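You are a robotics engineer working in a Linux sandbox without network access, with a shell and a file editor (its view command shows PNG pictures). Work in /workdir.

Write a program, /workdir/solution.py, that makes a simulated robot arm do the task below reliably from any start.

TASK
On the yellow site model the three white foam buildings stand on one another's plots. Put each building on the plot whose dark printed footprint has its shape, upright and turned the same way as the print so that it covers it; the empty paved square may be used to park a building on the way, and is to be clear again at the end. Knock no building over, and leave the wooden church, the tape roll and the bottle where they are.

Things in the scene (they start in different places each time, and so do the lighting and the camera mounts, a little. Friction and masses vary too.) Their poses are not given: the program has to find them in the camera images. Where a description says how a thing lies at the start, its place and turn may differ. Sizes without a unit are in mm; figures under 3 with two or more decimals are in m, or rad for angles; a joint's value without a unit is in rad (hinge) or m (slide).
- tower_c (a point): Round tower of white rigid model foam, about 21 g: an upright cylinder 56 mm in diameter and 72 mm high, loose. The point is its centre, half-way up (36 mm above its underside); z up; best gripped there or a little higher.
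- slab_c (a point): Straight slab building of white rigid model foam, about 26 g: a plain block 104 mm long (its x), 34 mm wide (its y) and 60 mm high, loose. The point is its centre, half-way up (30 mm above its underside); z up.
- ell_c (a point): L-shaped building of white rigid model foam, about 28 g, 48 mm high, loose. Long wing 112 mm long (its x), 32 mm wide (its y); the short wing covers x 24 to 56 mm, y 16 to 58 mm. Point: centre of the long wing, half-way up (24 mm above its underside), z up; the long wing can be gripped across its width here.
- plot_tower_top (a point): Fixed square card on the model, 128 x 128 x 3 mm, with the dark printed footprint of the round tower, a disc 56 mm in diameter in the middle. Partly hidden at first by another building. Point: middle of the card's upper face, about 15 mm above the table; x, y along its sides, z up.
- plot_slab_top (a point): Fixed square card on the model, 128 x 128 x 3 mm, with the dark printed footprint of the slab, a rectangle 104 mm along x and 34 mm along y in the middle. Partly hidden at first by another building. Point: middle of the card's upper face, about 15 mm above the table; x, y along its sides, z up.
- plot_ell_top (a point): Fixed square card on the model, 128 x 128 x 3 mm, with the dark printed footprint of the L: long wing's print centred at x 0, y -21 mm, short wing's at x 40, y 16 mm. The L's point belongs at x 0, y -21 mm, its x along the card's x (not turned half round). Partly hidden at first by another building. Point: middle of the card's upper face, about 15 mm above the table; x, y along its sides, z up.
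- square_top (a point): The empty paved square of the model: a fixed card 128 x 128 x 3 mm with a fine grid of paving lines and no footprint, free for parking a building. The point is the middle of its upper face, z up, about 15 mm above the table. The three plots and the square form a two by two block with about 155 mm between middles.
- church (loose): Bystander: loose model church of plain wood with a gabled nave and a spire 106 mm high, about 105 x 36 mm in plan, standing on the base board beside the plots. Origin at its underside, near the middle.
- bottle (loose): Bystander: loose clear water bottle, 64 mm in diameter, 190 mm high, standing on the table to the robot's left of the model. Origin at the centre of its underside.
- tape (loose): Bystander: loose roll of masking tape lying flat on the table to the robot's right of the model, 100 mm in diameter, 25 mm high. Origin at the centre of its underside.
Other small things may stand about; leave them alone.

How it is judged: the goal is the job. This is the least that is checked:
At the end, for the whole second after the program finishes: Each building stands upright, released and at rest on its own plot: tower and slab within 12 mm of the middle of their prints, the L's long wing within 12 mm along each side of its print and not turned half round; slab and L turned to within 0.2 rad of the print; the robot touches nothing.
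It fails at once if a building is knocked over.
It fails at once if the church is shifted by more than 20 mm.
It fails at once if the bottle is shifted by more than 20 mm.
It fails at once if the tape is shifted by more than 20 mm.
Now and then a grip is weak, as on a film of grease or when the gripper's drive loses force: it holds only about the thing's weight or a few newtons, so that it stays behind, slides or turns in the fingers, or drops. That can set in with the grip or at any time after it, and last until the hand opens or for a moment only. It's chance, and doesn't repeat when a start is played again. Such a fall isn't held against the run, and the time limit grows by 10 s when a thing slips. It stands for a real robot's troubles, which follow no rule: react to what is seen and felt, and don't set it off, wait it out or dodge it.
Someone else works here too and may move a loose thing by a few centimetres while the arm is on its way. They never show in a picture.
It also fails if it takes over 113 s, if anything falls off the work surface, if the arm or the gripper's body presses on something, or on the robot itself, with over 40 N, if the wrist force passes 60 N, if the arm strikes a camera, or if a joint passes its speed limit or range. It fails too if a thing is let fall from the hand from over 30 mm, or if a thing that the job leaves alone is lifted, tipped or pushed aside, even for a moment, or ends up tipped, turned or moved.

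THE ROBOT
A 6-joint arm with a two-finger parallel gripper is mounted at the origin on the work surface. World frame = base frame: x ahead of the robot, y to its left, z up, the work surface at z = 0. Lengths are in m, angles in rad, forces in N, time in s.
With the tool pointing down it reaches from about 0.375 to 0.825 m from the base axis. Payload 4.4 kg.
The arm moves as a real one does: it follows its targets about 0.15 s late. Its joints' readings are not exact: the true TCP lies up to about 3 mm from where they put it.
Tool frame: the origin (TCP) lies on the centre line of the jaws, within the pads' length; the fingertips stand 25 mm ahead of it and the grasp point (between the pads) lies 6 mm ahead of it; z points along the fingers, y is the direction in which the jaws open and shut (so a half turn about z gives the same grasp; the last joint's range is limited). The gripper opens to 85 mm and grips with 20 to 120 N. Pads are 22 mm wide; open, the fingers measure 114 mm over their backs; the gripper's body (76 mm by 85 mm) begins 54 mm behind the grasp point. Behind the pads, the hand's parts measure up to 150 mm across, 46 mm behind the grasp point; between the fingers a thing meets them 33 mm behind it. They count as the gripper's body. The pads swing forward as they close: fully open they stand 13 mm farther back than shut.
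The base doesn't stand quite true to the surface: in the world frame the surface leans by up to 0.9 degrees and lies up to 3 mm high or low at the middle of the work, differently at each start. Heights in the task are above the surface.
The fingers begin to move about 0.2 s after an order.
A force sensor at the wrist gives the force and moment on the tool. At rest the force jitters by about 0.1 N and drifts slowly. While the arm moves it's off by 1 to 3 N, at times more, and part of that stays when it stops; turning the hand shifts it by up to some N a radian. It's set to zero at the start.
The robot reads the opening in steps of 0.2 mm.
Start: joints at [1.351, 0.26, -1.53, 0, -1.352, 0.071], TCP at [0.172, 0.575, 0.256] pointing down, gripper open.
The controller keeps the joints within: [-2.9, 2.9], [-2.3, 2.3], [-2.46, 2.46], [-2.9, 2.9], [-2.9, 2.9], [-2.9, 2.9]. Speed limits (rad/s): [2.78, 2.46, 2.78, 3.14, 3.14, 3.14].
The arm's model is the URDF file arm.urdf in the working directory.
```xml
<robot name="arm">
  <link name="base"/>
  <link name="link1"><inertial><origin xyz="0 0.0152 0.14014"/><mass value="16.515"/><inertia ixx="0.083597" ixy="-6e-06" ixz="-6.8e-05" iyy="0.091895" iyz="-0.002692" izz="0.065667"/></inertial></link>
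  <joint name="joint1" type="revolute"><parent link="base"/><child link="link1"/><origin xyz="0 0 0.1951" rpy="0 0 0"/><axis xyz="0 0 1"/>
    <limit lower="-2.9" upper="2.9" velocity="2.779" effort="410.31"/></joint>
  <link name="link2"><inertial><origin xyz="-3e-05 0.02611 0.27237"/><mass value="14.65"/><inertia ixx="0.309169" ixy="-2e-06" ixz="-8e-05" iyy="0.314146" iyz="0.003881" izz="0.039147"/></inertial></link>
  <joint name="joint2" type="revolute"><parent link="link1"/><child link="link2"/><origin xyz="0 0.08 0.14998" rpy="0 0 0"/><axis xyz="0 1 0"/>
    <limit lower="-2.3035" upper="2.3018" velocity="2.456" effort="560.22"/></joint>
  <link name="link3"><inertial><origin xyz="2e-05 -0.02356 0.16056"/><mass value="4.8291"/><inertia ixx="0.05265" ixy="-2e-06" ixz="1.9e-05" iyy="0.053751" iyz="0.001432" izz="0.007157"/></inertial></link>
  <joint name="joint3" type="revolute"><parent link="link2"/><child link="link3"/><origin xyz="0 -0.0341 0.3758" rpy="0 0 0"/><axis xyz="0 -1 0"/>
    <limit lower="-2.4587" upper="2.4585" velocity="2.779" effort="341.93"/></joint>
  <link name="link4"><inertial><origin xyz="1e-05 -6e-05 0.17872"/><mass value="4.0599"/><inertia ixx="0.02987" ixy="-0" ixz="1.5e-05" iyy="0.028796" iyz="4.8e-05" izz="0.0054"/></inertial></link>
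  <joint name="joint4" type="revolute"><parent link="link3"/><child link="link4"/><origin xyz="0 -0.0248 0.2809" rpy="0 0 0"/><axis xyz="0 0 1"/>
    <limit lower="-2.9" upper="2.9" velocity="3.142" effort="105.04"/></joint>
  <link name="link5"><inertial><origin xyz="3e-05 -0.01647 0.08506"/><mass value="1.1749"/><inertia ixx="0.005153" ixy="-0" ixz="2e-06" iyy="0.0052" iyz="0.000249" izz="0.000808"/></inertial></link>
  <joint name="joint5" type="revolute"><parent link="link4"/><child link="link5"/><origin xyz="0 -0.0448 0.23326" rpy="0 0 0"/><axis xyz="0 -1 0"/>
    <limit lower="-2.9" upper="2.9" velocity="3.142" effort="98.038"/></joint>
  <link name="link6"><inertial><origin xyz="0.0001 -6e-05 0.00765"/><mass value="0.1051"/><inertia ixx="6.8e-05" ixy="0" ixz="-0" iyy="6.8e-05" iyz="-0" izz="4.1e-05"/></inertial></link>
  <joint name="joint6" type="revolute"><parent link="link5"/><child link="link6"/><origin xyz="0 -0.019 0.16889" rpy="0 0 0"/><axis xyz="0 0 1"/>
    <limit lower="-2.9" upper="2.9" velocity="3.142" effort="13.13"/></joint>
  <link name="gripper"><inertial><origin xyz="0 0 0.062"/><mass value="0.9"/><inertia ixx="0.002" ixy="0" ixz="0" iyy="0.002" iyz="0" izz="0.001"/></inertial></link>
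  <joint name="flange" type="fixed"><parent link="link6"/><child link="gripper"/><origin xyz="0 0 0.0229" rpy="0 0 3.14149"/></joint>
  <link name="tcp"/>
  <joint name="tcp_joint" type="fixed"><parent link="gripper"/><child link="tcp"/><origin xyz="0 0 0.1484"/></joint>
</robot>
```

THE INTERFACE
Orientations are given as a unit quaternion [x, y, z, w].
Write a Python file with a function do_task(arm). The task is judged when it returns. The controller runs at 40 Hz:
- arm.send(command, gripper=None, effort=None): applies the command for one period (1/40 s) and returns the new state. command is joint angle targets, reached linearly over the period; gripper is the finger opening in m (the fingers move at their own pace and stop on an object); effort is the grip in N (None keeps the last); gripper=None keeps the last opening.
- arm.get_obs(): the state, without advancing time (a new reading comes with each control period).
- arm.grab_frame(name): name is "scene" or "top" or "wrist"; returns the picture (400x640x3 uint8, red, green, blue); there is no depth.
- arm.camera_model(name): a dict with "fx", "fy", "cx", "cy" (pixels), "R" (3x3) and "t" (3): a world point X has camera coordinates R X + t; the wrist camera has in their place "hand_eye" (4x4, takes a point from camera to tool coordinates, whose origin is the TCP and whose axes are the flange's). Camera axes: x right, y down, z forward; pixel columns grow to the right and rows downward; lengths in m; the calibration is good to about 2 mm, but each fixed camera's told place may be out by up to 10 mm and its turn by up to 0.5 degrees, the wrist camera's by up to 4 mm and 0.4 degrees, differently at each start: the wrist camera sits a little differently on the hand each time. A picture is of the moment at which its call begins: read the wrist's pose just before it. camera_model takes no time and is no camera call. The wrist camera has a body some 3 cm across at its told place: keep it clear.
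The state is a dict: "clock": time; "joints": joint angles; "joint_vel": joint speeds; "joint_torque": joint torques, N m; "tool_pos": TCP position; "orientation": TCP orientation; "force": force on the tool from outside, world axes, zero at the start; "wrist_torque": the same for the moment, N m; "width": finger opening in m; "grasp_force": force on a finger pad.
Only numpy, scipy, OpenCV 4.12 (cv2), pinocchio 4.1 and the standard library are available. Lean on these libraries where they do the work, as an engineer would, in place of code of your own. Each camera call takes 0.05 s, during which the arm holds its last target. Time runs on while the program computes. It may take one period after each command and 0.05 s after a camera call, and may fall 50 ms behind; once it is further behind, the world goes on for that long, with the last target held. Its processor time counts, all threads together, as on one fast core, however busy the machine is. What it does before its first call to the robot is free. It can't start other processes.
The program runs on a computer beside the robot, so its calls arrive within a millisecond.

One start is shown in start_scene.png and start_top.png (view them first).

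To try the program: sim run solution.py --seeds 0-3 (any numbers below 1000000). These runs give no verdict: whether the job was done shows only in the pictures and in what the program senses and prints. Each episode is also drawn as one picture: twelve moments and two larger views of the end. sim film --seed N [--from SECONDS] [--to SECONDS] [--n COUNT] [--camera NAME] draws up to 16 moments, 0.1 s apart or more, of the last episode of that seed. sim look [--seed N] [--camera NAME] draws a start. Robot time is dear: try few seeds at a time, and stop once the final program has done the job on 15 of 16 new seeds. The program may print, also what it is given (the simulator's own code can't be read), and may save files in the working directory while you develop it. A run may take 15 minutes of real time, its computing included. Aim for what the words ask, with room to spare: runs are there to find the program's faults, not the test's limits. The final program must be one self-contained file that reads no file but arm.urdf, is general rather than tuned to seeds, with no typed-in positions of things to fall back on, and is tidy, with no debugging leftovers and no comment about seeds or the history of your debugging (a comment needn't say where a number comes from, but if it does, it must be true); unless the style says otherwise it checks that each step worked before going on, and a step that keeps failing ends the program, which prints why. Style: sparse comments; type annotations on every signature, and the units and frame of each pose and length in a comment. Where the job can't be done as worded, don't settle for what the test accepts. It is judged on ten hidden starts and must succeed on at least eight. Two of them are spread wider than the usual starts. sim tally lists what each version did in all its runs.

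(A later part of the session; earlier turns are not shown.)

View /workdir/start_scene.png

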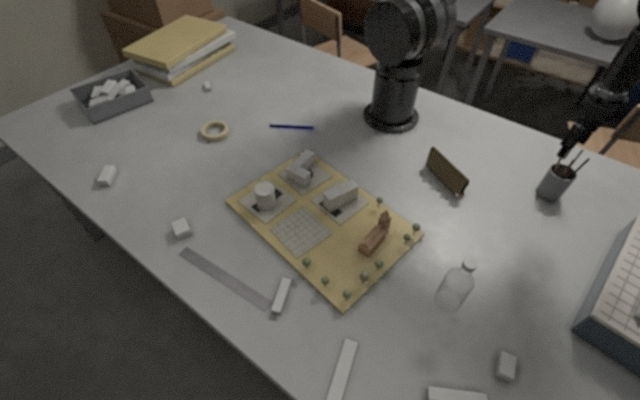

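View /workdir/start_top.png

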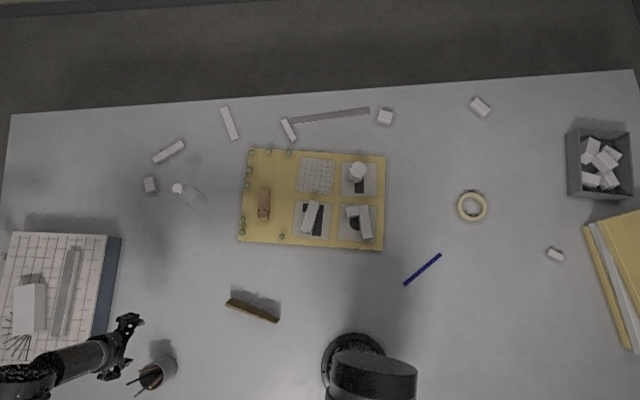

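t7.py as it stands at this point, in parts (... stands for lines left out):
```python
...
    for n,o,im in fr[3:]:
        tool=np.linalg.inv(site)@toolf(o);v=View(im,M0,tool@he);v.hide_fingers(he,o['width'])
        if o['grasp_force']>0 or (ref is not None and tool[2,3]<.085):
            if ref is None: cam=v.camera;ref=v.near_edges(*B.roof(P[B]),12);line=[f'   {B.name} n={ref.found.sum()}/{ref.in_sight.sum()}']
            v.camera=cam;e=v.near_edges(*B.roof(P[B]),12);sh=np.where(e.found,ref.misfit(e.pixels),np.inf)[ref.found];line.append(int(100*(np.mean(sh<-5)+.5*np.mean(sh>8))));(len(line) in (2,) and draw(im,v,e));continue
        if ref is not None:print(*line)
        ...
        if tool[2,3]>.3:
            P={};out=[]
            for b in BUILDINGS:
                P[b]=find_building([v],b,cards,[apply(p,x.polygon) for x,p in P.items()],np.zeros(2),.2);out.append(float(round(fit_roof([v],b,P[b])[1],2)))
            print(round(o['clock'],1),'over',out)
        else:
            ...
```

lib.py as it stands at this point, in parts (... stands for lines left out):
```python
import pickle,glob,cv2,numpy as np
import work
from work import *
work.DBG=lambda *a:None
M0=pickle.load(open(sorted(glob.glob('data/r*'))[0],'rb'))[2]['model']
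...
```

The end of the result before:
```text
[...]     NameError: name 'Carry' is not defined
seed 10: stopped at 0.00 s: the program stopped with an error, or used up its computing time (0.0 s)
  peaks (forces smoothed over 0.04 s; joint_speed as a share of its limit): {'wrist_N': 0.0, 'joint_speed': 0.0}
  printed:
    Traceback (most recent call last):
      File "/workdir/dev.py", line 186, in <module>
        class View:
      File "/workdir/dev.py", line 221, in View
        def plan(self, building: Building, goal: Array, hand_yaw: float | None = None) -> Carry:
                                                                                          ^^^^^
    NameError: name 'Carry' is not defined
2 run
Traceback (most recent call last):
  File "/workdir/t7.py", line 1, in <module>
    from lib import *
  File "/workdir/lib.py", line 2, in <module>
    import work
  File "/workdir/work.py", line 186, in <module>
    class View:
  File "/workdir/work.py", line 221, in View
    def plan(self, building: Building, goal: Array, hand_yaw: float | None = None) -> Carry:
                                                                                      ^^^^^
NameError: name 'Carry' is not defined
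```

```bash
cd /workdir; cat > solution.py <<'E'
"""Put the three foam buildings of the site model on their own plots.

Lengths are in m and angles in rad throughout. The site frame has its z = 0 plane on the cards'
upper faces, its origin near the middle of the four cards, and the world's heading.
A "pose" is (x, y, yaw) and a "stance" is the downward-pointing TCP's (x, y, z, yaw), both in
the site frame; a "frame" is a 4x4 transform.
"""
from dataclasses import dataclass, replace
from functools import cached_property
from itertools import permutations, product
from typing import Any, Callable

import cv2
import numpy as np
import pinocchio as pin
from scipy.interpolate import CubicSpline
from scipy.optimize import least_squares
from scipy.spatial.transform import Rotation

cv2.setNumThreads(1)
Array = np.ndarray

CARD_SIDE = 0.128  # m
CARD_THICKNESS = 0.003  # m
CARD_PITCH = 0.155  # m between the cards' middles
CARD_HEIGHT = 0.015  # m, upper face above the table
CELL = 0.002  # m, side of a cell of the plan-view grids

RATE = 40  # Hz
REACH = (0.375, 0.825)  # m from the base axis
WRIST_RANGE = 2.8  # rad either way that plans give the last joint
MAX_OPENING = 0.085  # m
FINGER_ROOMS = (0.029, 0.012)  # m, opening beyond a building's width: usual, and in tight places
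GRIP_FORCE = 20.0  # N
BUMP_FORCE = 7.0  # N

OVERVIEW_HEIGHT = 0.42  # m, TCP above the cards
SAFE_HEIGHT = 0.14  # m, TCP above the cards: the fingers clear the church
POISE_HEIGHT = 0.030  # m, TCP above the roof for the last look before going down
GRIP_DEPTH = 0.012  # m, TCP below the roof
LOW_CARRY = 0.012  # m, underside above the cards: a building that slips has not far to fall
HIGH_CARRY = 0.105  # m, underside above the cards when the way is blocked
RELEASE_GAP = 0.0025  # m, underside above the card: the arm is too stiff to press it down
PLACE_TOLERANCE = 0.005  # m
TURN_TOLERANCE = 0.08  # rad
MAX_TRIES = 7  # moves of any one building

STEPS = np.linspace(0, 1, 41)  # shares of a move's time at which its path is given


class TaskError(Exception):
    """A step failed for good."""


class Retry(Exception):
    """A move was given up with the hand empty; look again and plan afresh."""


# ---------------------------------------------------------------- geometry


def wrap(angle: float, period: float = 2 * np.pi) -> float:
    return (angle + period / 2) % period - period / 2


def ease(s: Array, start: float = 0.0, end: float = 1.0) -> Array:
    """Minimum-jerk rise from 0 to 1 while s goes from start to end."""
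    s = np.clip((s - start) / (end - start), 0, 1)
    return s**3 * (10 - 15 * s + 6 * s**2)


def rotate(yaw: float, points: Array) -> Array:
    """Plan points (m) or directions turned by yaw (rad) about the origin of their frame."""
    c, s = np.cos(yaw), np.sin(yaw)
    return points @ np.array([[c, s], [-s, c]])


def apply(pose: Array, points: Array) -> Array:
    """Plan points (m) carried from a pose's own frame to the site frame."""
    return rotate(pose[2], points) + pose[:2]


def lift(points: Array, z: float | Array) -> Array:
    """Plan points (m) at height z (m), same frame."""
    return np.concatenate([points, np.zeros_like(points[..., :1]) + np.reshape(z, (-1, 1))], -1)


def frame(shift: Array, rotvec: Array) -> Array:
    """4x4 transform from a shift (m) and a rotation vector (rad), both in the parent frame."""
    return pin.SE3(pin.exp3(np.array(rotvec, float)), np.array(shift, float)).homogeneous


def rectangle(length: float, width: float) -> Array:
    """Corners (m, about its middle), anticlockwise."""
    return np.array([[1, -1], [1, 1], [-1, 1], [-1, -1]]) * [length / 2, width / 2]


def disc(radius: float) -> Array:
    """Corners (m, about its middle) of a fine polygon, anticlockwise."""
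    angles = np.linspace(0, 2 * np.pi, 96, endpoint=False)
    return radius * np.c_[np.cos(angles), np.sin(angles)]


def outline(polygon: Array, step: float) -> tuple[Array, Array]:
    """Points about step (m) apart round an anticlockwise polygon (m, any frame), and their outward normals."""
    points, normals = [], []
    for a, b in zip(polygon, np.roll(polygon, -1, 0)):
        length = np.linalg.norm(b - a)
        count = max(1, round(length / step))
        points.append(a + np.outer((np.arange(count) + 0.5) / count, b - a))
        normals.append(np.tile([(b - a)[1] / length, (a - b)[0] / length], (count, 1)))
    return np.vstack(points), np.vstack(normals)


@dataclass(frozen=True, eq=False)
class Building:
    name: str
    polygon: Array  # m, footprint in the building's frame, whose origin is where it is gripped
    height: float  # m
    width: float  # m across the grip, along the building's y
    period: float  # rad, least turn that leaves it looking the same; 0 if round
    seat: tuple[float, float]  # m, where its origin belongs in its card's frame

    @cached_property
    def rim(self) -> tuple[Array, Array]:
        """Points (m) round its footprint and their outward normals, in its own frame."""
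        return outline(self.polygon, 0.0025)

    def roof(self, pose: Array) -> tuple[Array, Array]:
        """Points (m) round its roof and their outward plan normals, at a pose; site frame."""
        points, normals = self.rim
        return lift(apply(pose, points), self.height), rotate(pose[2], normals)

    def turn(self, start: float, end: float) -> float:
        """Least turn (rad) that takes it from one yaw to a look-alike of the other."""
        return wrap(end - start, self.period) if self.period else 0.0

    def seated(self, card: Array) -> Array:
        """Its pose when it stands centred on a card of that pose; site frame."""
        return np.r_[apply(card, np.array(self.seat)), card[2]]


ELL = Building("L", np.array([[-56, -16], [56, -16], [56, 58], [24, 58], [24, 16], [-56, 16]]) / 1e3,
               0.048, 0.032, 2 * np.pi, (0.0, -0.021))
SLAB = Building("slab", rectangle(0.104, 0.034), 0.060, 0.034, np.pi, (0.0, 0.0))
TOWER = Building("tower", disc(0.028), 0.072, 0.056, 0.0, (0.0, 0.0))
BUILDINGS = (ELL, TOWER, SLAB)  # searched in this order: the slab resembles the L's long wing
CARD = rectangle(CARD_SIDE, CARD_SIDE)  # m, in the card's frame
CARD_MIDDLES = rectangle(CARD_PITCH, CARD_PITCH)  # m, in the frame of the block of four


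class Grid:
    """Square plan-view raster. Its centre, half-side, cell, polygons and points are in m, site frame."""

    def __init__(self, centre: Array, half: float, cell: float = CELL) -> None:
        count = int(np.ceil(half / cell))
        self.cell = cell
        self.corner = np.asarray(centre) - count * cell
        ticks = np.arange(2 * count + 1) * cell
        self.points = np.stack(np.meshgrid(ticks, ticks), -1) + self.corner

    def fill(self, polygons: list[Array]) -> Array:
        mask = np.zeros(self.points.shape[:2], np.uint8)
        for polygon in polygons:
            cv2.fillPoly(mask, [np.int32(np.round((polygon - self.corner) / self.cell * 16))], 1, shift=4)
        return mask

    def distance(self, mask: Array) -> Array:
        """Signed distance (m) of each cell from the masked cells."""
        outside, inside = (cv2.distanceTransform(np.uint8(m), cv2.DIST_L2, 5) for m in (mask == 0, mask > 0))
        return (np.minimum(outside, len(mask)) - inside) * self.cell

    def read(self, image: Array, points: Array) -> Array:
        index = np.clip(np.rint((points - self.corner) / self.cell).astype(int), 0, len(image) - 1)
        return image[index[..., 1], index[..., 0]]


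# ---------------------------------------------------------------- pictures


def sample(image: Array, pixels: Array) -> Array:
    """Values of an image at a 2-D array of pixel positions; 0 outside it."""
    return cv2.remap(image, np.float32(pixels), None, cv2.INTER_LINEAR)


@dataclass
class Edges:
    """Points of an outline in a picture."""
    pixels: Array
    across: Array  # outward normals
    in_sight: Array
    found: Array

    def shifted(self, offset: Array, found: Array) -> "Edges":
        """The same, moved outwards by offset (px)."""
        return Edges(self.pixels + offset[:, None] * self.across, self.across, self.in_sight, self.in_sight & found)

    def misfit(self, pixels: Array) -> Array:
        """How far (px) the given pixels lie outside the edges."""
        return np.sum((pixels - self.pixels) * self.across, 1)


class View:
    """A picture as logarithmic brightness and colour ratios, which shadows hardly change."""

    def __init__(self, picture: Array, optics: dict[str, Any], camera: Array) -> None:
        red, green, blue = cv2.split(cv2.log(cv2.GaussianBlur(np.float32(picture), (0, 0), 0.9) + 8))
        self.bright = (red + green + blue) / 3
        self.yellow = (red + green) / 2 - blue
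        self.red = red - green
        self.white = self.bright - 3 * self.yellow
        self.clear = np.ones_like(red)
        self.focal = np.array([optics["fx"], optics["fy"]])
        self.centre = np.array([optics["cx"], optics["cy"]])
        self.camera = camera  # frame: camera to site

    def project(self, points: Array, camera: Array | None = None) -> Array:
        """Pixels of points (m) in the site frame or, if a camera frame is given, in its parent frame."""
        camera = self.camera if camera is None else camera
        local = (points - camera[:3, 3]) @ camera[:3, :3]
        return local[..., :2] / np.maximum(local[..., 2:], 1e-3) * self.focal + self.centre

    def beside(self, points: Array, camera: Array | None = None) -> Array:
        """Mask that is 0 where the convex hull of the points (m, frame as for project) is seen."""
        return cv2.fillConvexPoly(np.ones_like(self.clear), cv2.convexHull(np.int32(self.project(points, camera))), 0)

    def hide_fingers(self, hand_eye: Array, width: float) -> None:
        """Mark the fingers as not clear; hand_eye: camera to tool frame; width: opening (m)."""
        tip = 0.026 - 0.013 * (width / MAX_OPENING) ** 2  # m; this and the boxes are in the tool frame
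        for side in (-1, 1):
            pad = product((-0.012, 0.012), side * (width / 2 + np.array([-0.001, 0.017])), (-0.03, tip))
            links = product((-0.018, 0.018), side * (width / 2 + np.array([-0.002, 0.035])), (-0.06, tip - 0.04))
            knuckle = product((-0.02, 0.02), (0.0, side * width / 2), (-0.08, tip - 0.055))
            for box in (pad, links, knuckle):
                self.clear *= self.beside(np.array(list(box)), hand_eye)

    def rectify(self, images: list[Array], grid: Grid, z: float) -> list[Array]:
        """Images of this view resampled on a grid at height z (m, site frame)."""
        pixels = self.project(lift(grid.points, z))
        return [sample(image, pixels) for image in images]

    def profiles(self, images: list[Array], points: Array, normals: Array, reach: int) -> tuple[Edges, list[Array]]:
        """Outline points (m, site frame) as predicted in the picture, and each image's values across
        them, from reach + 2 px inside to as far outside."""
        pixels = self.project(points)
        along = self.project(points + 1e-4 * lift(normals[:, ::-1] * [-1, 1], 0.0)) - pixels
        along /= np.linalg.norm(along, axis=1, keepdims=True)
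        across = along[:, ::-1] * [-1, 1]
        probes = pixels[:, None] + np.arange(-reach - 2, reach + 3)[:, None] * across[:, None]
        values = [sum(sample(image, probes + k * along[:, None]) for k in (-1.5, 0, 1.5)) / 3 for image in images]
        in_sight = sample(self.clear, probes).min(1) > 0.99
        return Edges(pixels, across, in_sight, in_sight), values

    def far_edges(self, image: Array, points: Array, normals: Array, reach: int) -> Edges:
        """The innermost clear fall of an image within reach (px) of outline points (m, site frame)."""
        edges, (values,) = self.profiles([image], points, normals, reach)
        fall = (values[:, :-2] - values[:, 2:]) / 2
        before, middle, after = fall[:, :-2], fall[:, 1:-1], fall[:, 2:]
        peaks = (middle >= before) & (middle > after) & (middle > np.maximum(0.02, 0.2 * middle.max(1))[:, None])
        first = peaks.argmax(1)
        a, b, c = (f[np.arange(len(first)), first] for f in (before, middle, after))
        offset = first - reach + np.clip(0.5 * (c - a) / np.maximum(2 * b - a - c, 1e-9), -1, 1)
        return edges.shifted(offset, peaks.any(1))

    def near_edges(self, points: Array, normals: Array, reach: int) -> Edges:
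        """Where a roof's plain colour ends, at a warmer wall or ground or at a dark print, within reach
        (px) of its outline points (m, site frame). For close views, in which the hand shades the roof."""
        inner = self.project(points - 0.01 * lift(normals, 0.0))[None]
        colours = sample(self.yellow, inner)[sample(self.clear, inner) > 0.99]
        plain = np.median(colours) if len(colours) else 0.0
        edges, (yellow, bright) = self.profiles([self.yellow, self.bright], points, normals, reach)
        warmth = yellow - np.clip(yellow[:, :4].mean(1, keepdims=True), plain - 0.004, plain + 0.018)
        rows, last = np.arange(len(points)), warmth.shape[1] - 1
        onset = (warmth > 0.016).argmax(1)
        change = warmth / np.maximum(0.016, 0.4 * warmth[rows, np.minimum(onset + 3, last)])[:, None]
        change[:, 1:-1] = np.maximum(change[:, 1:-1], (bright[:, :-2] - bright[:, 2:]) / 0.22)
        first = (change > 1).argmax(1)
        before, after = change[rows, np.maximum(first - 1, 0)], change[rows, first]
        offset = first - reach - 2 - np.clip((after - 1) / np.maximum(after - before, 1e-6), 0, 1)
        return edges.shifted(offset, after > 1)


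def search(layers: list[tuple[Array, Array, Array | float]], grid: Grid, polygons: list[Array], yaws: Array,
           contrast: float, allowed: Array) -> tuple[Array, float]:
    """Pose (site frame) among the allowed cells at which polygons (m, in that pose's frame) best fit plain
    light patches in plan views (image, where it is clear, where it is off colour), and its score up to 1."""
    features = np.zeros((*allowed.shape, 3), np.float32)
    for image, clear, off_colour in layers:
        slope = np.dstack([cv2.Sobel(image, cv2.CV_32F, dx, 1 - dx, scale=1 / 8) for dx in (1, 0)])
        slope *= cv2.erode(np.uint8(clear > 0.99), None)[..., None]
        slope /= np.linalg.norm(slope, axis=2, keepdims=True) + contrast
        features += np.dstack([slope, np.sum(slope**2, 2) + off_colour]) / len(layers)
    stencil = Grid(np.zeros(2), max(np.linalg.norm(p, axis=1).max() for p in polygons) + grid.cell, grid.cell)
    points, normals = (np.vstack(parts) for parts in zip(*(outline(p, grid.cell / 2) for p in polygons)))
    pad = len(stencil.points) // 2
    x, y, w, h = cv2.boundingRect(np.uint8(allowed))
    window = np.pad(features, ((pad, pad), (pad, pad), (0, 0)))[y:y + h + 2 * pad, x:x + w + 2 * pad]
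    best = (np.zeros(3), -np.inf)
    for yaw in yaws:
        kernel = np.zeros((2 * pad + 1, 2 * pad + 1, 3), np.float32)
        columns, rows = np.rint(rotate(yaw, points) / grid.cell + pad).astype(int).T
        np.add.at(kernel[..., :2], (rows, columns), -rotate(yaw, normals) / len(points))
        inner = cv2.erode(stencil.fill([rotate(yaw, p) for p in polygons]), None, iterations=3)
        kernel[..., 2] = -0.5 * inner / inner.sum()
        scores = cv2.matchTemplate(window, kernel, cv2.TM_CCORR)
        _, score, _, (column, row) = cv2.minMaxLoc(scores, np.uint8(allowed[y:y + h, x:x + w]))
        if score > best[1]:
            best = (np.r_[grid.points[y + row, x + column], yaw], score)
    return best


def find_block(view: View) -> Array:
    """Rough pose of the block of four cards, in a site frame whose origin is still on the base axis."""
    grid = Grid(np.array([np.mean(REACH), 0.0]), 0.65, 0.005)
    radius = np.linalg.norm(grid.points, axis=2)
    allowed = (radius > REACH[0]) & (radius < REACH[1]) & (grid.points[..., 0] > 0)
    layer = (*view.rectify([-view.yellow, view.clear], grid, 0.0), 0.0)
    yaws = np.arange(-np.pi / 4, np.pi / 4, 0.04)
    pose, score = search([layer], grid, [CARD + middle for middle in CARD_MIDDLES], yaws, 0.03, allowed)
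    if score < 0.15:
        raise TaskError("the top camera does not show the four cards")
    return pose


def find_cards(view: View, block: Array) -> Array:
    """Poses of the four cards near a rough pose of their block; site frame."""
    cards = []
    for middle in apply(block, CARD_MIDDLES):
        grid = Grid(middle, 0.135)
        layer = (*view.rectify([-view.yellow, view.clear], grid, 0.0), 0.0)
        allowed = np.linalg.norm(grid.points - middle, axis=2) < 0.045
        pose, score = search([layer], grid, [CARD], block[2] + np.arange(-0.3, 0.3, 0.03), 0.02, allowed)
        if score < 0.2:
            raise TaskError("the wrist camera does not show the four cards")
        cards.append(pose)
    return np.array(cards)


def calibrate(views: list[View], tools: list[Array], site: Array, hand_eye: Array,
              cards: Array) -> tuple[Array, Array, Array]:
    """Adjust the site frame (to world), the camera's mount (camera to tool) and the cards' poses (site
    frame) to the cards' edges in views taken at the tool frames (to world); update the views' cameras."""
    points, normals = outline(CARD, 0.008)
    spread = np.r_[0.004, 0.015, 0.015, [0.002] * 3, [0.004] * 3, [0.05, 0.05, 1.0] * 4]  # m and rad

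    def unpack(x: Array) -> tuple[Array, Array, Array]:
        return (site @ frame([0, 0, x[0]], [x[1], x[2], 0]), hand_eye @ frame(x[3:6], x[6:9]),
                cards + x[9:].reshape(4, 3))

    def predict(x: Array) -> tuple[list[Array], Array]:
        new_site, mount, poses = unpack(x)
        to_site = np.linalg.inv(new_site)
        return [to_site @ tool @ mount for tool in tools], np.vstack([apply(pose, points) for pose in poses])

    def misfit(x: Array) -> Array:
        cameras, rim = predict(x)
        return np.concatenate([edges.misfit(view.project(lift(rim, z), camera))[edges.found]
                               for view, camera, (z, edges) in zip(views, cameras, found)])

    x = np.zeros(len(spread))
    for reach in (12, 6, 3):
        cameras, rim = predict(x)
        turned = np.vstack([rotate(pose[2], normals) for pose in unpack(x)[2]])
        found = []
        for view, camera in zip(views, cameras):
            view.camera = camera
            # A side that faces the camera meets the yellow board at its foot.
            z = -CARD_THICKNESS * (np.sum((camera[:2, 3] - rim) * turned, 1) > 0)
            found.append((z, view.far_edges(-view.yellow, lift(rim, z), turned, reach)))
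        x = least_squares(lambda p: np.r_[misfit(p), 2 * p / spread], x, loss="soft_l1", f_scale=reach / 6,
                          x_scale=spread, max_nfev=10).x
    if np.sum(np.abs(misfit(x)) < 1.5) < 0.5 * len(rim) * len(views):
        raise TaskError("the wrist pictures of the cards do not agree")
    for view, camera in zip(views, predict(x)[0]):
        view.camera = camera
    return unpack(x)


def fit_roof(views: list[View], building: Building, pose: Array) -> tuple[Array, float]:
    """Refine a pose (site frame) on the roof's edges. Also gives the share of the edges in sight
    that agree: of those facing along the building or those facing across it, whichever is less."""
    depth = views[0].camera[2, 3] - building.height  # m, camera above the roof
    scatter = max(1, round(views[0].focal[0] * 0.0009 / depth))  # px; the rim is bevelled

    def misfit(trial: Array) -> Array:
        points = building.roof(trial)[0]
        return np.array([e.misfit(view.project(points)) for view, e in zip(views, edges)]) / scatter

    for reach in (6, 4, 3):
        edges = [view.near_edges(*building.roof(pose), reach * scatter) if depth < 0.2
                 else view.far_edges(view.white, *building.roof(pose), reach) for view in views]
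        found, start = np.array([e.found for e in edges]), pose
        if found.sum() < 0.15 * found.shape[1]:
            return pose, 0.0
        pose = least_squares(lambda p: np.r_[misfit(p)[found], (p - start) * [100, 100, 3]], pose,
                             loss="cauchy", x_scale=[1, 1, 20], max_nfev=12).x
        pose[2] *= building.period > 0
    agree, in_sight = found & (np.abs(misfit(pose)) < 2), np.array([e.in_sight for e in edges])
    ends = np.abs(building.rim[1][:, 0]) > 0.7
    groups = (ends, ~ends) if building.period else (np.ones_like(ends),)
    return pose, min(agree[:, g].sum() / max(in_sight[:, g].sum(), 1) for g in groups)


def card_tint(view: View, cards: Array) -> float:
    """Yellowness of the cards (poses in the site frame); the roofs have less."""
    rim = outline(CARD * 0.92, 0.004)[0]
    pixels = view.project(lift(np.stack([apply(card, rim) for card in cards]), 0.0))
    return float(np.median(sample(view.yellow, pixels)[sample(view.clear, pixels) > 0.99]))


def find_building(views: list[View], building: Building, cards: Array, others: list[Array]) -> Array | None:
    """Pose of an upright building on or near the cards (poses), clear of the other footprints (m); site frame."""
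    centre = cards[:, :2].mean(0)
    grid = Grid(centre, 0.29)
    allowed = np.linalg.norm(grid.points - centre, axis=2) < 0.2
    allowed &= grid.distance(grid.fill(others)) > building.width / 3
    layers = []
    for view in views:
        white, yellow, clear = view.rectify([view.white, view.yellow, view.clear], grid, building.height)
        layers.append((white, clear, 0.6 * clear * np.clip((yellow - card_tint(view, cards)) / 0.04 + 1, 0, 1)))
    yaws = np.arange(0, building.period, 0.07) if building.period else np.zeros(1)
    pose, score = search(layers, grid, [building.polygon], yaws, 0.03, allowed)
    pose, share = fit_roof(views, building, pose)
    return pose if score > 0.4 and share > 0.6 else None


def print_scores(view: View, cards: Array, poses: dict[Building, Array]) -> Array:
    """How well the uncovered part of each card shows each building's print at each quarter turn,
    as a card x building x turn array; poses in the site frame."""
    clear = view.clear.copy()
    for building, pose in poses.items():
        footprint = apply(pose, building.polygon)
        clear *= view.beside(np.vstack([lift(footprint, 0.0), lift(footprint, building.height)]))
    clear = cv2.erode(clear, None, iterations=2)
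    scores = np.zeros((len(cards), len(BUILDINGS), 4))
    for i, j, quarter in np.ndindex(scores.shape):
        pose = BUILDINGS[j].seated(cards[i] + [0, 0, quarter * np.pi / 2])
        points, normals = BUILDINGS[j].rim
        pixels = view.project(lift(apply(pose, np.stack([points + 0.003 * normals, points - 0.003 * normals])), 0.0))
        outside, inside = sample(view.bright, pixels)
        votes = np.clip((outside - inside - 0.15) / 0.1, -1, 1)
        scores[i, j, quarter] = votes[sample(clear, pixels).min(0) > 0.99].sum() / len(points)
    return scores


def find_scenery(view: View, grid: Grid, cards: Array) -> Array:
    """Mask of the church and the trees, redder and greener than the board round the cards (poses, site frame)."""
    z = 0.025  # m, site frame: about half-way up them
    red, yellow, bright, clear = view.rectify([view.red, view.yellow, view.bright, view.clear], grid, z)
    off_cards = grid.distance(grid.fill([apply(card, CARD) for card in cards]))
    usable = (clear > 0.99) & (off_cards > 0) & (bright > 3.7)
    board = usable & (off_cards < 0.015)
    tint = red - yellow * np.median(red[board]) / np.median(yellow[board])
    return cv2.morphologyEx(np.uint8(usable & (np.abs(tint) > 0.05)), cv2.MORPH_OPEN, np.ones((3, 3)))


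# ---------------------------------------------------------------- motion


class Robot:
    def __init__(self, arm: Any, model: pin.Model) -> None:
        self.arm, self.model, self.data = arm, model, model.createData()
        self.tcp = model.getFrameId("tcp")
        pin.framesForwardKinematics(model, self.data, pin.neutral(model))
        self.side_offset = self.data.oMf[self.tcp].translation[1]  # m, of the TCP from the arm's plane
        self.obs = arm.get_obs()
        self.joints = np.array(self.obs["joints"])  # rad, last target
        self.site = frame([0, 0, CARD_HEIGHT], [0, 0, 0])  # site to world
        self.optics = arm.camera_model("wrist")
        self.hand_eye = np.array(self.optics["hand_eye"])  # wrist camera to tool

    def tool(self) -> Array:
        """Tool to world frame, as read."""
        return frame(self.obs["tool_pos"], Rotation.from_quat(self.obs["orientation"]).as_rotvec())

    def stance(self, joints: Array | None = None) -> Array:
        """Stance (site frame) at the given joint angles (default: the last target), yaw not wrapped."""
        joints = self.joints if joints is None else np.asarray(joints)
        pin.framesForwardKinematics(self.model, self.data, joints)
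        tool = np.linalg.inv(self.site) @ self.data.oMf[self.tcp].homogeneous
        rough = joints[0] - joints[5]
        return np.r_[tool[:3, 3], rough + wrap(np.arctan2(tool[1, 0], tool[0, 0]) - rough)]

    def solve(self, stance: Array, joints: Array) -> Array:
        """Joint angles for a stance (site frame), near the given ones."""
        goal = self.site @ frame(stance[:3], [0, 0, stance[3]]) @ np.diag([1.0, -1, -1, 1])
        for _ in range(40):
            jacobian = pin.computeFrameJacobian(self.model, self.data, joints, self.tcp, pin.LOCAL_WORLD_ALIGNED)
            now = pin.updateFramePlacement(self.model, self.data, self.tcp)
            error = np.r_[goal[:3, 3] - now.translation, pin.log3(goal[:3, :3] @ now.rotation.T)]
            if np.abs(error).max() < 1e-6:
                return joints
            joints = joints + np.clip(np.linalg.solve(jacobian, error), -0.3, 0.3)
        raise TaskError(f"the arm cannot reach {np.round(stance, 3)}")

    def neutral_yaw(self, places: Array) -> Array:
        """The hand's yaw (rad) with the last joint at zero, over plan points (m); site frame."""
        x, y = (places + self.site[:2, 3]).T
        return np.arctan2(y, x) - np.arcsin(self.side_offset / np.hypot(x, y))

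    def can_follow(self, path: Array) -> bool:
        """Whether the joints' ranges let the hand go through these poses (site frame) low down."""
        wrist = np.abs(path[:, 2] - self.neutral_yaw(path[:, :2]))
        radius = np.linalg.norm(path[:, :2] + self.site[:2, 3], axis=1)
        return bool(wrist.max() < WRIST_RANGE + 0.05 and radius.min() > REACH[0] - 0.03)

    def send(self, joints: Array, opening: float | None = None) -> None:
        """One period with joint targets (rad) and, if given, a finger opening (m)."""
        self.joints = np.array(joints)
        self.obs = self.arm.send(self.joints, gripper=opening, effort=GRIP_FORCE)

    def follow(self, stances: Array, speed: float, stop: Callable[[], bool] | None = None,
               opening: float | None = None) -> bool:
        """Pass through stances (site frame), one for each of STEPS, at up to speed (m/s), ordering an
        opening (m) half-way. False if stop() cut it short."""
        route = [self.joints]
        for stance in stances[1:]:
            route.append(self.solve(stance, route[-1]))
        if np.any(np.abs(route) > self.model.upperPositionLimit - 0.02):
            raise TaskError("a move would leave the joints' range")
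        joint_time = np.max(np.abs(np.diff(route, axis=0)) / (0.65 * self.model.velocityLimit))
        tool_time = np.linalg.norm(np.diff(stances[:, :3], axis=0), axis=1).max() / speed
        duration = max(0.35, max(joint_time, tool_time) / STEPS[1])
        targets = CubicSpline(STEPS, route)(np.linspace(0, 1, int(duration * RATE) + 2))
        for step in range(1, len(targets)):
            self.send(targets[step], opening if step > len(targets) / 2 else None)
            if stop and stop():
                for back in (2, 4):  # to about where the lagging arm is
                    self.send(targets[max(step - back, 0)])
                return False
        return True

    def move(self, goal: Array, speed: float, stop: Callable[[], bool] | None = None) -> bool:
        """Straight to a stance (site frame) at up to speed (m/s)."""
        start = self.stance()
        return self.follow(start + np.outer(ease(STEPS), goal - start), speed, stop)

    def move_to_height(self, z: float, speed: float, stop: Callable[[], bool] | None = None) -> bool:
        """Straight up or down to z (m, site frame) at up to speed (m/s)."""
        return self.move(self.stance() * [1, 1, 0, 1] + [0, 0, z, 0], speed, stop)

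    def travel(self, goal: Array, opening: float = MAX_OPENING) -> None:
        """To a stance (site frame) and an opening (m), going sideways and turning only above
        SAFE_HEIGHT, where one end of the way must lie."""
        if self.stance()[2] < SAFE_HEIGHT:  # slowly at first: the arm sways when it speeds up
            self.move_to_height(self.stance()[2] + 0.045, 0.1)
        start = self.stance()
        z = start[2] + ease(STEPS) * (goal[2] - start[2])
        high = STEPS[z >= SAFE_HEIGHT]
        stances = start + np.outer(ease(STEPS, high[0], high[-1]), goal - start)
        stances[:, 2] = z
        self.follow(stances, 0.42, opening=opening)
        self.settle()

    def settle(self, tolerance: float = 0.003) -> None:
        """Hold until the arm is still and within tolerance (m) of its target, for a second at most."""
        target = self.stance()
        for _ in range(RATE):
            self.send(self.joints)
            error = (self.stance(self.obs["joints"]) - target) * [1, 1, 1, 0.1]
            if np.linalg.norm(error) < tolerance and np.abs(self.obs["joint_vel"]).max() < 0.03:
                return

    def work_fingers(self, opening: float) -> float:
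        """Order an opening (m), wait for the fingers to stop, and return the opening they stop at."""
        widths = []
        for step in range(2 * RATE):
            self.send(self.joints, opening)
            widths.append(self.obs["width"])
            if step > 14 and np.ptp(widths[-5:]) < 0.0005:
                break
        return widths[-1]

    def bump_test(self) -> Callable[[], bool]:
        """A test for the wrist force having changed by more than BUMP_FORCE from now."""
        rest = np.array(self.obs["force"])
        return lambda: bool(np.linalg.norm(self.obs["force"] - rest) > BUMP_FORCE)

    def look(self) -> View:
        self.obs = self.arm.get_obs()
        camera = np.linalg.inv(self.site) @ self.tool() @ self.hand_eye
        view = View(self.arm.grab_frame("wrist"), self.optics, camera)
        view.hide_fingers(self.hand_eye, self.obs["width"])
        return view


class GripWatch:
    """Notices when a gripped building moves in the hand, from its roof's edges in the wrist
    picture and from the fingers' opening."""

    def __init__(self, robot: Robot, building: Building, pose: Array) -> None:
        """pose: where the building stands (site frame), gripped but not yet lifted."""
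        self.robot, self.calls, self.slipped = robot, 0, False
        self.width = robot.obs["width"]  # m
        self.sag = 0.0  # m, how far it may have sunk in the fingers without counting as slipped
        view = robot.look()
        self.camera = view.camera  # camera to site at the grip: a firm grip keeps the picture as it is
        self.roof = building.roof(fit_roof([view], building, pose)[0])  # m, site frame at the grip
        self.reference = view.near_edges(*self.roof, 12)
        self.reference.found &= self.reference.misfit(view.project(self.roof[0])) > -3

    def change(self) -> float:
        """Look, and give the weighted share of the roof's edges that have moved in the picture."""
        view = self.robot.look()
        view.camera = self.camera
        edges = view.near_edges(*self.roof, 12)
        shift = np.where(edges.found, self.reference.misfit(edges.pixels), np.inf)[self.reference.found]
        # Sinking draws the edges inwards by about 1 px per mm or more; a faint edge is found too far out.
        self.sag = 0.001 * float(np.percentile(np.clip(-shift, 0, 5), 75))
        return float(np.mean(shift < -5) + 0.5 * np.mean(shift > 8))

    def check(self) -> bool:
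        """Look now; True once the building has slipped."""
        self.slipped = self.slipped or all(self.change() > 0.3 for _ in range(2))
        return self.slipped

    def poll(self) -> bool:
        """For every control period of a move; looks only now and then."""
        self.calls += 1
        self.slipped |= abs(self.robot.obs["width"] - self.width) > 0.003
        return self.check() if self.calls % 5 == 0 else self.slipped


# ---------------------------------------------------------------- planning


@dataclass
class Carry:
    path: Array  # poses of the hand (site frame), one for each of STEPS
    height: float  # m, the building's underside above the cards on the way
    opening: float  # m, of the fingers before the grip and after it


def finger_plan(opening: float) -> Array:
    """Polygon round both fingers (m, about the TCP, x along the hand's yaw) at an opening (m)."""
    return rectangle(0.030, opening + 0.040)


def swept(path: Array, points: Array) -> Array:
    """Plan points (m, in a moving frame) at each of its poses, in the site frame."""
    moved = (points @ [1, 1j]) * np.exp(1j * path[:, 2:]) + path[:, :2] @ [[1], [1j]]
    return np.stack([moved.real, moved.imag], -1)


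def grip_choices(building: Building, pose: Array, goal: Array, neutral: Array,
                 chosen: float | None) -> list[tuple[float, float, float]]:
    """(hand's yaw at the grip, turn made, turn still lacking) for taking a building from pose to goal,
    given the hand's neutral yaw at both, and the yaw at the grip if already chosen; rad, site frame."""
    if not building.period:
        yaws = neutral[0] + np.linspace(-np.pi / 2, np.pi / 2, 13) if chosen is None else [chosen]
        return [(yaw, 0.0, 0.0) for yaw in yaws]
    if chosen is None:
        yaws = [yaw for yaw in wrap(pose[2]) + np.pi * np.arange(-2, 3) if abs(yaw - neutral[0]) < WRIST_RANGE]
    else:
        yaws = [chosen + wrap(pose[2] - chosen, np.pi)]
    least = building.turn(pose[2], goal[2])
    choices = []
    for yaw, turn in product(yaws, (least, least - np.copysign(building.period, least))):
        made = np.clip(yaw + turn, neutral[1] - WRIST_RANGE, neutral[1] + WRIST_RANGE) - yaw
        choices.append((yaw, made, abs(turn - made)))
    return choices


def plan_carry(building: Building, pose: Array, goal: Array, choices: list[tuple[float, float, float]],
               grid: Grid, room: Array, can_follow: Callable[[Array], bool]) -> Carry:
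    """The roomiest short way from pose to goal (site frame); room: each cell's distance (m) from obstacles."""
    body = outline(building.polygon, 0.006)[0]
    shut, wide, narrow = (outline(finger_plan(building.width + r), 0.008)[0] for r in (0.0, *FINGER_ROOMS))
    progress = ease(STEPS)
    line = pose[:2] + np.outer(progress, goal[:2] - pose[:2])
    bows = list(product((0.0, -0.02, 0.02, -0.04, 0.04), repeat=2))  # m, site frame, at half-way
    best_cost, best = np.inf, None
    for yaw, turn, lacking in choices:
        points = np.vstack([rotate(pose[2] - yaw, body), shut])
        ends = np.array([[*pose[:2], yaw], [*goal[:2], yaw + turn]])
        shut_gap, wide_gap, narrow_gap = (grid.read(room, swept(ends, p)).min() for p in (points, wide, narrow))
        if narrow_gap < -CELL or lacking > min(choice[2] for choice in choices) + 1.0:
            continue
        opening = building.width + FINGER_ROOMS[0 if wide_gap > 0.008 else 1]
        grip_cost = (-2 * min(shut_gap, wide_gap, 0.02) + 0.001 * abs(yaw)
                     + 0.02 * (lacking > TURN_TOLERANCE / 2) + 0.02 * lacking)
        for start, end in ((0, 1), (0, 0.65), (0.35, 1), (0.25, 0.75))[:4 if abs(turn) > 0.3 else 1]:
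            yaws = yaw + turn * ease(STEPS, start, end)
            straight = swept(np.c_[line, yaws], points)
            for bow in bows:
                detour = np.outer(np.sin(np.pi * progress), bow)
                path = np.c_[line + detour, yaws]
                gaps = np.minimum(grid.read(room, straight + detour[:, None]).min(1), 0.03)
                cost = grip_cost - gaps.min() - gaps.mean() + 0.1 * np.hypot(*bow) + 0.002 * abs(turn) / (end - start)
                if cost < best_cost and can_follow(path):
                    height = LOW_CARRY if gaps.min() >= min(0.006, shut_gap - CELL) else HIGH_CARRY
                    best_cost, best = cost, Carry(path, height, opening)
    if best is None:
        raise Retry(f"there is no room to grip and carry the {building.name}")
    return best


# ---------------------------------------------------------------- the job


class Job:
    def __init__(self, robot: Robot) -> None:
        self.robot = robot
        self.block = np.zeros(3)  # pose of the block of four cards, site frame
        self.cards = np.zeros((4, 3))  # poses, site frame
        self.poses: dict[Building, Array] = {}  # site frame
        self.goals: dict[Building, Array] = {}  # poses, site frame
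        self.plots: dict[Building, int] = {}  # index of each building's own card
        self.evidence = np.zeros((4, len(BUILDINGS), 4))  # sum of print_scores
        self.grid = Grid(np.zeros(2), 0.32)
        self.scenery = self.grid.fill([])

    def viewpoint(self, height: float, turn: float) -> Array:
        """Stance at a height (m, site frame), turned (rad) from the block's yaw, from which the
        wrist camera sees the block's middle above the gap between the fingers."""
        mount = np.diag([1.0, -1, -1, 1]) @ self.robot.hand_eye
        ray = mount[:3, :3] @ [-0.09, -0.09, 1]
        aim = mount[:3, 3] - ray * (height + mount[2, 3]) / ray[2]
        pose = self.block + [0, 0, turn]
        return np.r_[apply(pose, -aim[:2]), height, pose[2]]

    def survey(self) -> None:
        """Find the cards, the plane they lie in, the wrist camera's true mount and the buildings."""
        robot = self.robot
        optics = robot.arm.camera_model("top")
        to_camera = pin.SE3(np.array(optics["R"]), np.array(optics["t"])).homogeneous
        rough = find_block(View(robot.arm.grab_frame("top"), optics, np.linalg.inv(to_camera @ robot.site)))
        robot.site = robot.site @ frame([*rough[:2], 0], [0, 0, 0])
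        self.block = np.array([0, 0, rough[2]])
        robot.move_to_height(robot.stance()[2] + 0.06, 0.3)
        views, tools = [], []
        for height, turn in ((OVERVIEW_HEIGHT, 1.3), (0.24, -1.1), (OVERVIEW_HEIGHT, 0.0)):
            robot.travel(self.viewpoint(height, turn))
            views.append(robot.look())
            tools.append(robot.tool())
        cards = find_cards(views[2], self.block)
        robot.site, robot.hand_eye, self.cards = calibrate(views, tools, robot.site, robot.hand_eye, cards)
        self.block[:2] = self.cards[:, :2].mean(0)
        self.scenery = find_scenery(views[0], self.grid, self.cards)
        if self.update([views[2], views[0]]):
            self.overview()

    def footprints(self, but: Building) -> list[Array]:
        """Polygons (m, site frame) of the other buildings."""
        return [apply(pose, other.polygon) for other, pose in self.poses.items() if other is not but]

    def update(self, views: list[View]) -> Building | None:
        """Take the buildings' poses and the prints from views of the whole block; gives a building not seen."""
        expected, self.poses = self.poses, {}
        for building, pose in expected.items():
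            pose, share = fit_roof(views, building, pose)
            if share > 0.75:
                self.poses[building] = pose
        for building in BUILDINGS:
            if building not in self.poses:
                pose = find_building(views, building, self.cards, self.footprints(building))
                if pose is None:
                    return building
                self.poses[building] = pose
        self.scenery |= find_scenery(views[0], self.grid, self.cards)
        self.evidence += sum(print_scores(view, self.cards, self.poses) for view in views)
        fit = self.evidence.max(2)
        order = max(permutations(range(4), 3), key=lambda cards: fit[list(cards), range(3)].sum())
        for j, (building, card) in enumerate(zip(BUILDINGS, order)):
            self.plots[building] = card
            quarter = self.evidence[card, j].argmax()
            self.goals[building] = building.seated(self.cards[card] + [0, 0, quarter * np.pi / 2])
        return None

    def overview(self) -> None:
        """Rise and find all buildings again, from other sides too if need be."""
        for turn in (0.0, 1.0, -1.0):
            self.robot.travel(self.viewpoint(OVERVIEW_HEIGHT, turn))
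            missing = self.update([self.robot.look()])
            if not missing:
                return
        raise TaskError(f"the {missing.name} is not seen standing on the model")

    def miss(self, building: Building) -> tuple[float, float]:
        """Distance (m) and turn (rad) between a building and its print."""
        pose, goal = self.poses[building], self.goals[building]
        return float(np.linalg.norm(pose[:2] - goal[:2])), abs(building.turn(pose[2], goal[2]))

    def card_under(self, building: Building) -> int:
        return int(np.linalg.norm(self.cards[:, :2] - self.poses[building][:2], axis=1).argmin())

    def centred(self, building: Building, card: int) -> Array:
        """Pose (site frame) of a building in the middle of a card, turned as its print is."""
        return building.seated(np.r_[self.cards[card, :2], self.goals[building][2]])

    def next_move(self) -> tuple[Building, Array] | None:
        """The building to move next and its goal pose (site frame); None when all are in place."""
        astray = [b for b in BUILDINGS if np.any(np.greater(self.miss(b), (PLACE_TOLERANCE, TURN_TOLERANCE)))]
        if not astray:
            return None
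        under = {b: self.card_under(b) for b in BUILDINGS}
        ready = [b for b in astray if all(under[o] != self.plots[b] for o in BUILDINGS if o is not b)]
        if ready:
            building = min(ready, key=self.miss)
            goal = self.goals[building]
        else:
            # Parking the one with the diagonal trip leaves only moves between neighbouring cards.
            middles = self.cards[:, :2]
            building = max(astray, key=lambda b: np.linalg.norm(middles[under[b]] - middles[self.plots[b]]))
            free = set(range(4)) - set(under.values())
            goal = self.centred(building, min(free, key=lambda card: card in self.plots.values()))
        return self.clearing_move(building, goal) or (building, goal)

    def clearing_move(self, building: Building, goal: Array) -> tuple[Building, Array] | None:
        """If another building is in the way of gripping this one or of standing it at the goal pose,
        that building and its pose in the middle of its card; site frame."""
        polygons = [apply(goal, building.polygon * 1.2)]
        if building.period:
            polygons += [apply(p, finger_plan(building.width + FINGER_ROOMS[1])) for p in (self.poses[building], goal)]
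        needed = self.grid.fill(polygons)
        for other in BUILDINGS:
            if other is not building and np.any(needed & self.grid.fill([apply(self.poses[other], other.polygon)])):
                return other, self.centred(other, self.card_under(other))
        return None

    def plan(self, building: Building, goal: Array, hand_yaw: float | None = None) -> Carry:
        """Plan taking a building to a goal pose, with about that yaw (rad) at the grip if given; site frame."""
        pose = self.poses[building]
        choices = grip_choices(building, pose, goal, self.robot.neutral_yaw(np.array([pose[:2], goal[:2]])), hand_yaw)
        side = CARD_PITCH + CARD_SIDE + 0.14  # m, of the square about the block that carries keep to
        blocked = self.grid.fill(self.footprints(building)) | self.scenery
        blocked |= 1 - self.grid.fill([apply(self.block, rectangle(side, side))])
        return plan_carry(building, pose, goal, choices, self.grid, self.grid.distance(blocked), self.robot.can_follow)

    def approach(self, building: Building, goal: Array) -> Carry:
        """Bring the open fingers just above a building, check that it is still there, and return
        the plan for taking it to the goal pose (site frame)."""
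        carry = self.plan(building, goal)
        self.robot.travel(np.insert(carry.path[0], 2, building.height + POISE_HEIGHT), carry.opening)
        pose, share = fit_roof([self.robot.look()], building, self.poses[building])
        if share < 0.45 or np.linalg.norm((pose - self.poses[building]) * [1, 1, 0.05]) > 0.005:
            raise Retry(f"the {building.name} is not where it was seen")
        self.poses[building] = pose
        return replace(self.plan(building, goal, carry.path[0, 2]), opening=carry.opening)

    def grip(self, building: Building, carry: Carry) -> GripWatch:
        """Lower the hand round a building and close it."""
        robot, hand = self.robot, carry.path[0]
        if not robot.move(np.insert(hand, 2, building.height - GRIP_DEPTH), 0.08, robot.bump_test()):
            raise Retry(f"the fingers met something beside the {building.name}")
        robot.settle(0.002)
        pose, share = fit_roof([robot.look()], building, self.poses[building])
        if share < 0.45 or np.linalg.norm(pose[:2] - hand[:2]) > 0.006:
            raise Retry(f"the {building.name} is not between the fingers")
        width = robot.work_fingers(0.0)
        watch = GripWatch(robot, building, self.poses[building])
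        if abs(width - building.width) > 0.005 or watch.reference.found.sum() < 6:
            robot.work_fingers(carry.opening)
            raise Retry(f"the {building.name} is not properly held (fingers {width * 1e3:.0f} mm apart)")
        return watch

    def bear(self, carry: Carry, watch: GripWatch, rest: float) -> bool:
        """Take the gripped building along the path, ending LOW_CARRY above the cards; rest is the
        TCP's height (m, site frame) when it stands. False after a slip or a bump."""
        robot = self.robot
        robot.move_to_height(rest + LOW_CARRY, 0.05)
        robot.settle()
        if watch.check():
            return False
        bumped = robot.bump_test()
        stances = np.insert(carry.path, 2, rest + carry.height, axis=1)
        if carry.height == LOW_CARRY:
            arrived = robot.follow(stances, 0.12, lambda: bumped() or watch.poll())
        else:
            # Above other things there is nowhere to let go before the end.
            robot.move(stances[0], 0.15)
            if not robot.follow(stances, 0.2, bumped):
                raise TaskError("the lifted building struck something")
            robot.move_to_height(rest + 4 * LOW_CARRY, 0.15, bumped)
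            arrived = robot.move_to_height(rest + LOW_CARRY, 0.012 if watch.check() else 0.06, bumped)
        if arrived:
            robot.settle(0.002)
        return arrived and not watch.check()

    def transfer(self, building: Building, goal: Array) -> None:
        """Take a building to a goal pose (site frame); after a slip or a bump, leave it on the way."""
        robot = self.robot
        carry = self.approach(building, goal)
        watch = self.grip(building, carry)
        rest = robot.stance(robot.obs["joints"])[2]
        pose, card = self.poses[building], self.cards[self.card_under(building)]
        # One that stood partly off its card may hang lower by the card's thickness.
        off_card = np.abs(rotate(-card[2], pose[:2] - card[:2])).max() > 0.045
        arrived = self.bear(carry, watch, rest)
        if arrived:
            gap = RELEASE_GAP + watch.sag + off_card * CARD_THICKNESS
            robot.move_to_height(rest + gap, 0.03, robot.bump_test())
        else:
            robot.settle()
        if robot.work_fingers(carry.opening) < building.width + 0.005:
            raise TaskError(f"the fingers did not let go of the {building.name}")
        hand = robot.stance()
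        self.poses[building] = np.r_[hand[:2], pose[2] + hand[3] - carry.path[0, 2]]
        if not arrived:
            raise Retry(f"the {building.name} {'slipped in the fingers' if watch.slipped else 'met something'}")

    def run(self) -> None:
        self.survey()
        tries = dict.fromkeys(BUILDINGS, 0)
        while move := self.next_move():
            building, goal = move
            tries[building] += 1
            if tries[building] > MAX_TRIES:
                raise TaskError(f"the {building.name} is still not on its plot after {MAX_TRIES} tries")
            print(f"{self.robot.obs['clock']:5.1f} s: moving the {building.name}")
            try:
                self.transfer(building, goal)
            except Retry as reason:
                print(f"{self.robot.obs['clock']:5.1f} s: {reason}")
            self.overview()
        for building in BUILDINGS:
            distance, turn = self.miss(building)
            print(f"the {building.name} stands {distance * 1e3:.1f} mm and {turn:.3f} rad from its print")


def do_task(arm: Any) -> None:
    try:
        Job(Robot(arm, pin.buildModelFromUrdf("arm.urdf"))).run()
    except TaskError as reason:
        print(f"stopped: {reason}")
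E
cp solution.py bak1.py
cat >> tail.py <<'E'

_fr, _ch, _pc0 = fit_roof, GripWatch.change, plan_carry
def fit_roof(v, b, p):
    q, s = _fr(v, b, p)
    if s < .85: DBG("   fit", b.name, round(v[0].camera[2, 3], 2), (q - p) * 1e3, round(s, 2))
    return q, s
def _change(self):
    c = _ch(self); LOG("astray", self.robot.obs["clock"], c); return c
GripWatch.change = _change
def plan_carry(*a):
    c = _pc0(*a); DBG("   plan", c.path[[0, -1], 2], c.height, c.opening); return c
E
sed -i 's/^import work/import solution as work/; s/^from work import/from solution import/' lib.py
sed -i 's/,np.zeros(2),.2)/)/' t7.py
python3 - <<'E'
t=open('/workdir/t7.py').read()
t=t.replace("cam=v.camera;ref=v.near_edges(*B.roof(P[B]),12);","cam=v.camera;P[B]=fit_roof([v],B,P[B])[0];ref=v.near_edges(*B.roof(P[B]),12);ref.found&=ref.misfit(v.project(B.roof(P[B])[0]))>-3;")
open('/workdir/t7.py','w').write(t)
E
OPENBLAS_NUM_THREADS=1 python3 t7.py data/d17992204* data/d17992205* data/d1799220037* | grep -v over
```

```text
===== data/d1799220494562083280.pkl
    L [-0.4  0.3 -8.3] 0.98 | shifted: [-1, -1, -1, -1]
    L [-0.2  0.7  1. ] 0.97 | shifted: [-1, -1, 0.0, 0.0]
   L n=61/61 0 0 0 0 0 0 0 0 0 0 0 0 0 0 0 0 0 0 0
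    tower [0.6 0.6 0. ] 1.0 | shifted: [-1, -1, -1, -1]
    tower [ 0.3 -0.1  0. ] 1.0 | shifted: [-1, -1, 0.0, -1]
   tower n=22/22 0 0 0 0 0 0 0 0 0 2 0 0 0 0 0 0 0 0 0 0 0
    slab [-1.  -0.4 -5. ] 1.0 | shifted: [-1, 0.35, 0.0, 0.37]
    slab [  1.1   0.3 -14. ] 1.0 | shifted: [-1, -1, 0.0, 0.37]
   slab n=32/32 0 0 0 0 0 0 0 0 0 0 0 0 0 0 0 0 0 0
    L [ -0.8  -0.7 -10. ] 0.98 | shifted: [-1, -1, -1, -1]
    L [0.3 0.1 3.5] 0.97 | shifted: [-1, 0.0, 0.0, -1]
   L n=61/61 0 0 0 0 0 0 0 0 0 0 0 0 0 0 0 0 0 0
===== data/d1799220495396999160.pkl
    L [-3.  -1.2  1.8] 0.96 | shifted: [-1, -1, -1, -1]
    L [ 0.6 -0.3 -3.4] 0.97 | shifted: [0.0, 0.0, -1, -1]
   L n=56/56 0 0 0 0 0 0 1 0 1 1 1 0 0 0 0 0
    tower [1.2 0.2 0. ] 1.0 | shifted: [0.21, -1, -1, -1]
    tower [ 1.2 -0.1 -0. ] 1.0 | shifted: [0.31, -1, 0.0, -1]
   tower n=21/22 0 0 0 0 2 14 21 11 21 26 16 9 23 14 7 0 0 0 0 0 2
    slab [1.7 0.8 1.2] 1.0 | shifted: [-1, 0.14, -1, 0.36]
    slab [ -0.6   0.6 -14.6] 1.0 | shifted: [-1, -1, 0.0, 0.0]
   slab n=32/32 0 0 0 0 0 0 0 0 0 0 0 0 0 3 3 0 0 0 0 0
    L [-0.2  1.5 -6.2] 1.0 | shifted: [-1, -1, -1, -1]
    L [-0.1  0.5 -3.8] 1.0 | shifted: [-1, 0.0, 0.0, -1]
   L n=56/56 0 0 0 0 0 0 0 0 0 1 4 0 0 3 2 5 0 0 0
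===== data/d1799220508524544568.pkl
    slab [ -0.5   0.5 -11.7] 1.0 | shifted: [-1, -1, 0.07, -1]
    slab [-0.2  0.6  2.6] 1.0 | shifted: [-1, -1, 0.0, -1]
   slab n=32/32 0 0 0 0 0 0 7 0 0 0 0 0 3 0 0 0 0 0 0
    L [ 0.3 -1.  -6.5] 1.0 | shifted: [-1, -1, 0.11, -1]
    L [ 0.1  0.8 -3.8] 0.97 | shifted: [-1, 0.0, 0.0, -1]
   L n=56/56 0 0 0 0 0 0 0 0 0 0 0 0 0 0 0 0 0 0 0 0
    tower [ 0.3 -0.6 -0. ] 1.0 | shifted: [0.09, -1, -1, -1]
    tower [ 0.2 -0.1  0. ] 1.0 | shifted: [-1, -1, 0.0, -1]
   tower n=22/22 0 0 0 0 0 0 0 0 0 0 0 0 0 0 0 0 0 0
    slab [-1.   0.1 -5.6] 1.0 | shifted: [-1, 0.35, 0.07, 0.0]
    slab [0.4 0.1 9.2] 1.0 | shifted: [-1, -1, 0.0, 0.0]
   slab n=32/32 0 0 0 0 0 0 0 0 0 0 0 0 0 0 0 0 0 0 0
===== data/d1799220510481462801.pkl
    slab [-1.3  0.  -0.5] 1.0 | shifted: [-1, -1, -1, -1]
    slab [ 0.  -0.6  2.2] 1.0 | shifted: [-1, 0.0, 0.3, -1]
   slab n=32/32 0 0 0 0 0 0 0 0 0 0 0 0 0 0 0 0 0 0 0
    L [ -0.7   0.3 -11.2] 0.98 | shifted: [-1, -1, -1, -1]
    L [-0.5  0.9  7.4] 0.95 | shifted: [-1, -1, 0.0, 0.0]
   L n=62/62 0 0 0 0 0 0 0 0 1 1 1 1 1 1 1 1 0 0 0 0
    tower [-0.7  0.   0. ] 0.74 | shifted: [-1, -1, -1, -1]
    tower [0.2 0.1 0. ] 1.0 | shifted: [-1, 0.0, 0.0, -1]
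   tower n=22/22 0 0 0 0 0 0 0 0 0 0 0 0 0 0 0 0 0 0 0 0 0 0
    slab [-0.9 -0.8 -2.2] 1.0 | shifted: [-1, 0.21, 0.0, 0.0]
    slab [-0.   0.1 -2. ] 1.0 | shifted: [-1, -1, 0.0, 0.0]
   slab n=32/32 0 0 0 0 0 0 0 0 0 0 0 0 0 0 0 0 0 0 0
===== data/d1799220037024490192.pkl
    slab [-0.3  0.7  1.1] 1.0 | shifted: [-1, -1, -1, -1]
    slab [  0.    0.9 -18.8] 1.0 | shifted: [-1, -1, 0.0, 0.0]
   slab n=32/32 0 0 0 0 0 1 4 10 0 0 0 3 3 0 0 0 0 0 0
    L [-0.6 -1.2 -9.3] 1.0 | shifted: [-1, -1, -1, 0.0]
    L [  0.2   1.1 -20.4] 1.0 | shifted: [-1, -1, 0.0, 0.0]
   L n=35/35 0 0 0 0 0 0 0 0 0 0 0 0 0 0 0 0 0 0 0 2 2 2 2 2 2
    L [ -0.3   0.6 -14.2] 0.98 | shifted: [-1, -1, -1, -1]
    L [-0.2  0.7  1.9] 0.97 | shifted: [-1, -1, 0.0, 0.0]
   L n=60/60 0 15 15
    L [ 0.   0.7 -7.9] 0.98 | shifted: [-1, -1, -1, -1]
    L [-0.5  0.6 -2. ] 0.97 | shifted: [-1, -1, 0.0, 0.0]
   L n=59/60 0 0 0 0 0 0
    tower [-0.5 -0.7  0. ] 1.0 | shifted: [0.34, -1, -1, -1]
    tower [ 0.4 -0.1 -0. ] 1.0 | shifted: [-1, -1, 0.0, -1]
   tower n=22/22 0 0 0 0 0 0 0 0 0 2 0 0 6 15 13 11 2 2 0
    slab [-1.5  0.3  1.6] 1.0 | shifted: [-1, 0.07, -1, 0.0]
    slab [  0.4   0.7 -15.1] 1.0 | shifted: [-1, -1, 0.0, 0.0]
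   slab n=32/32 0 0 0 0 0 0 0 0 0 0 0 0 0 3 0 0 0 0 0
```

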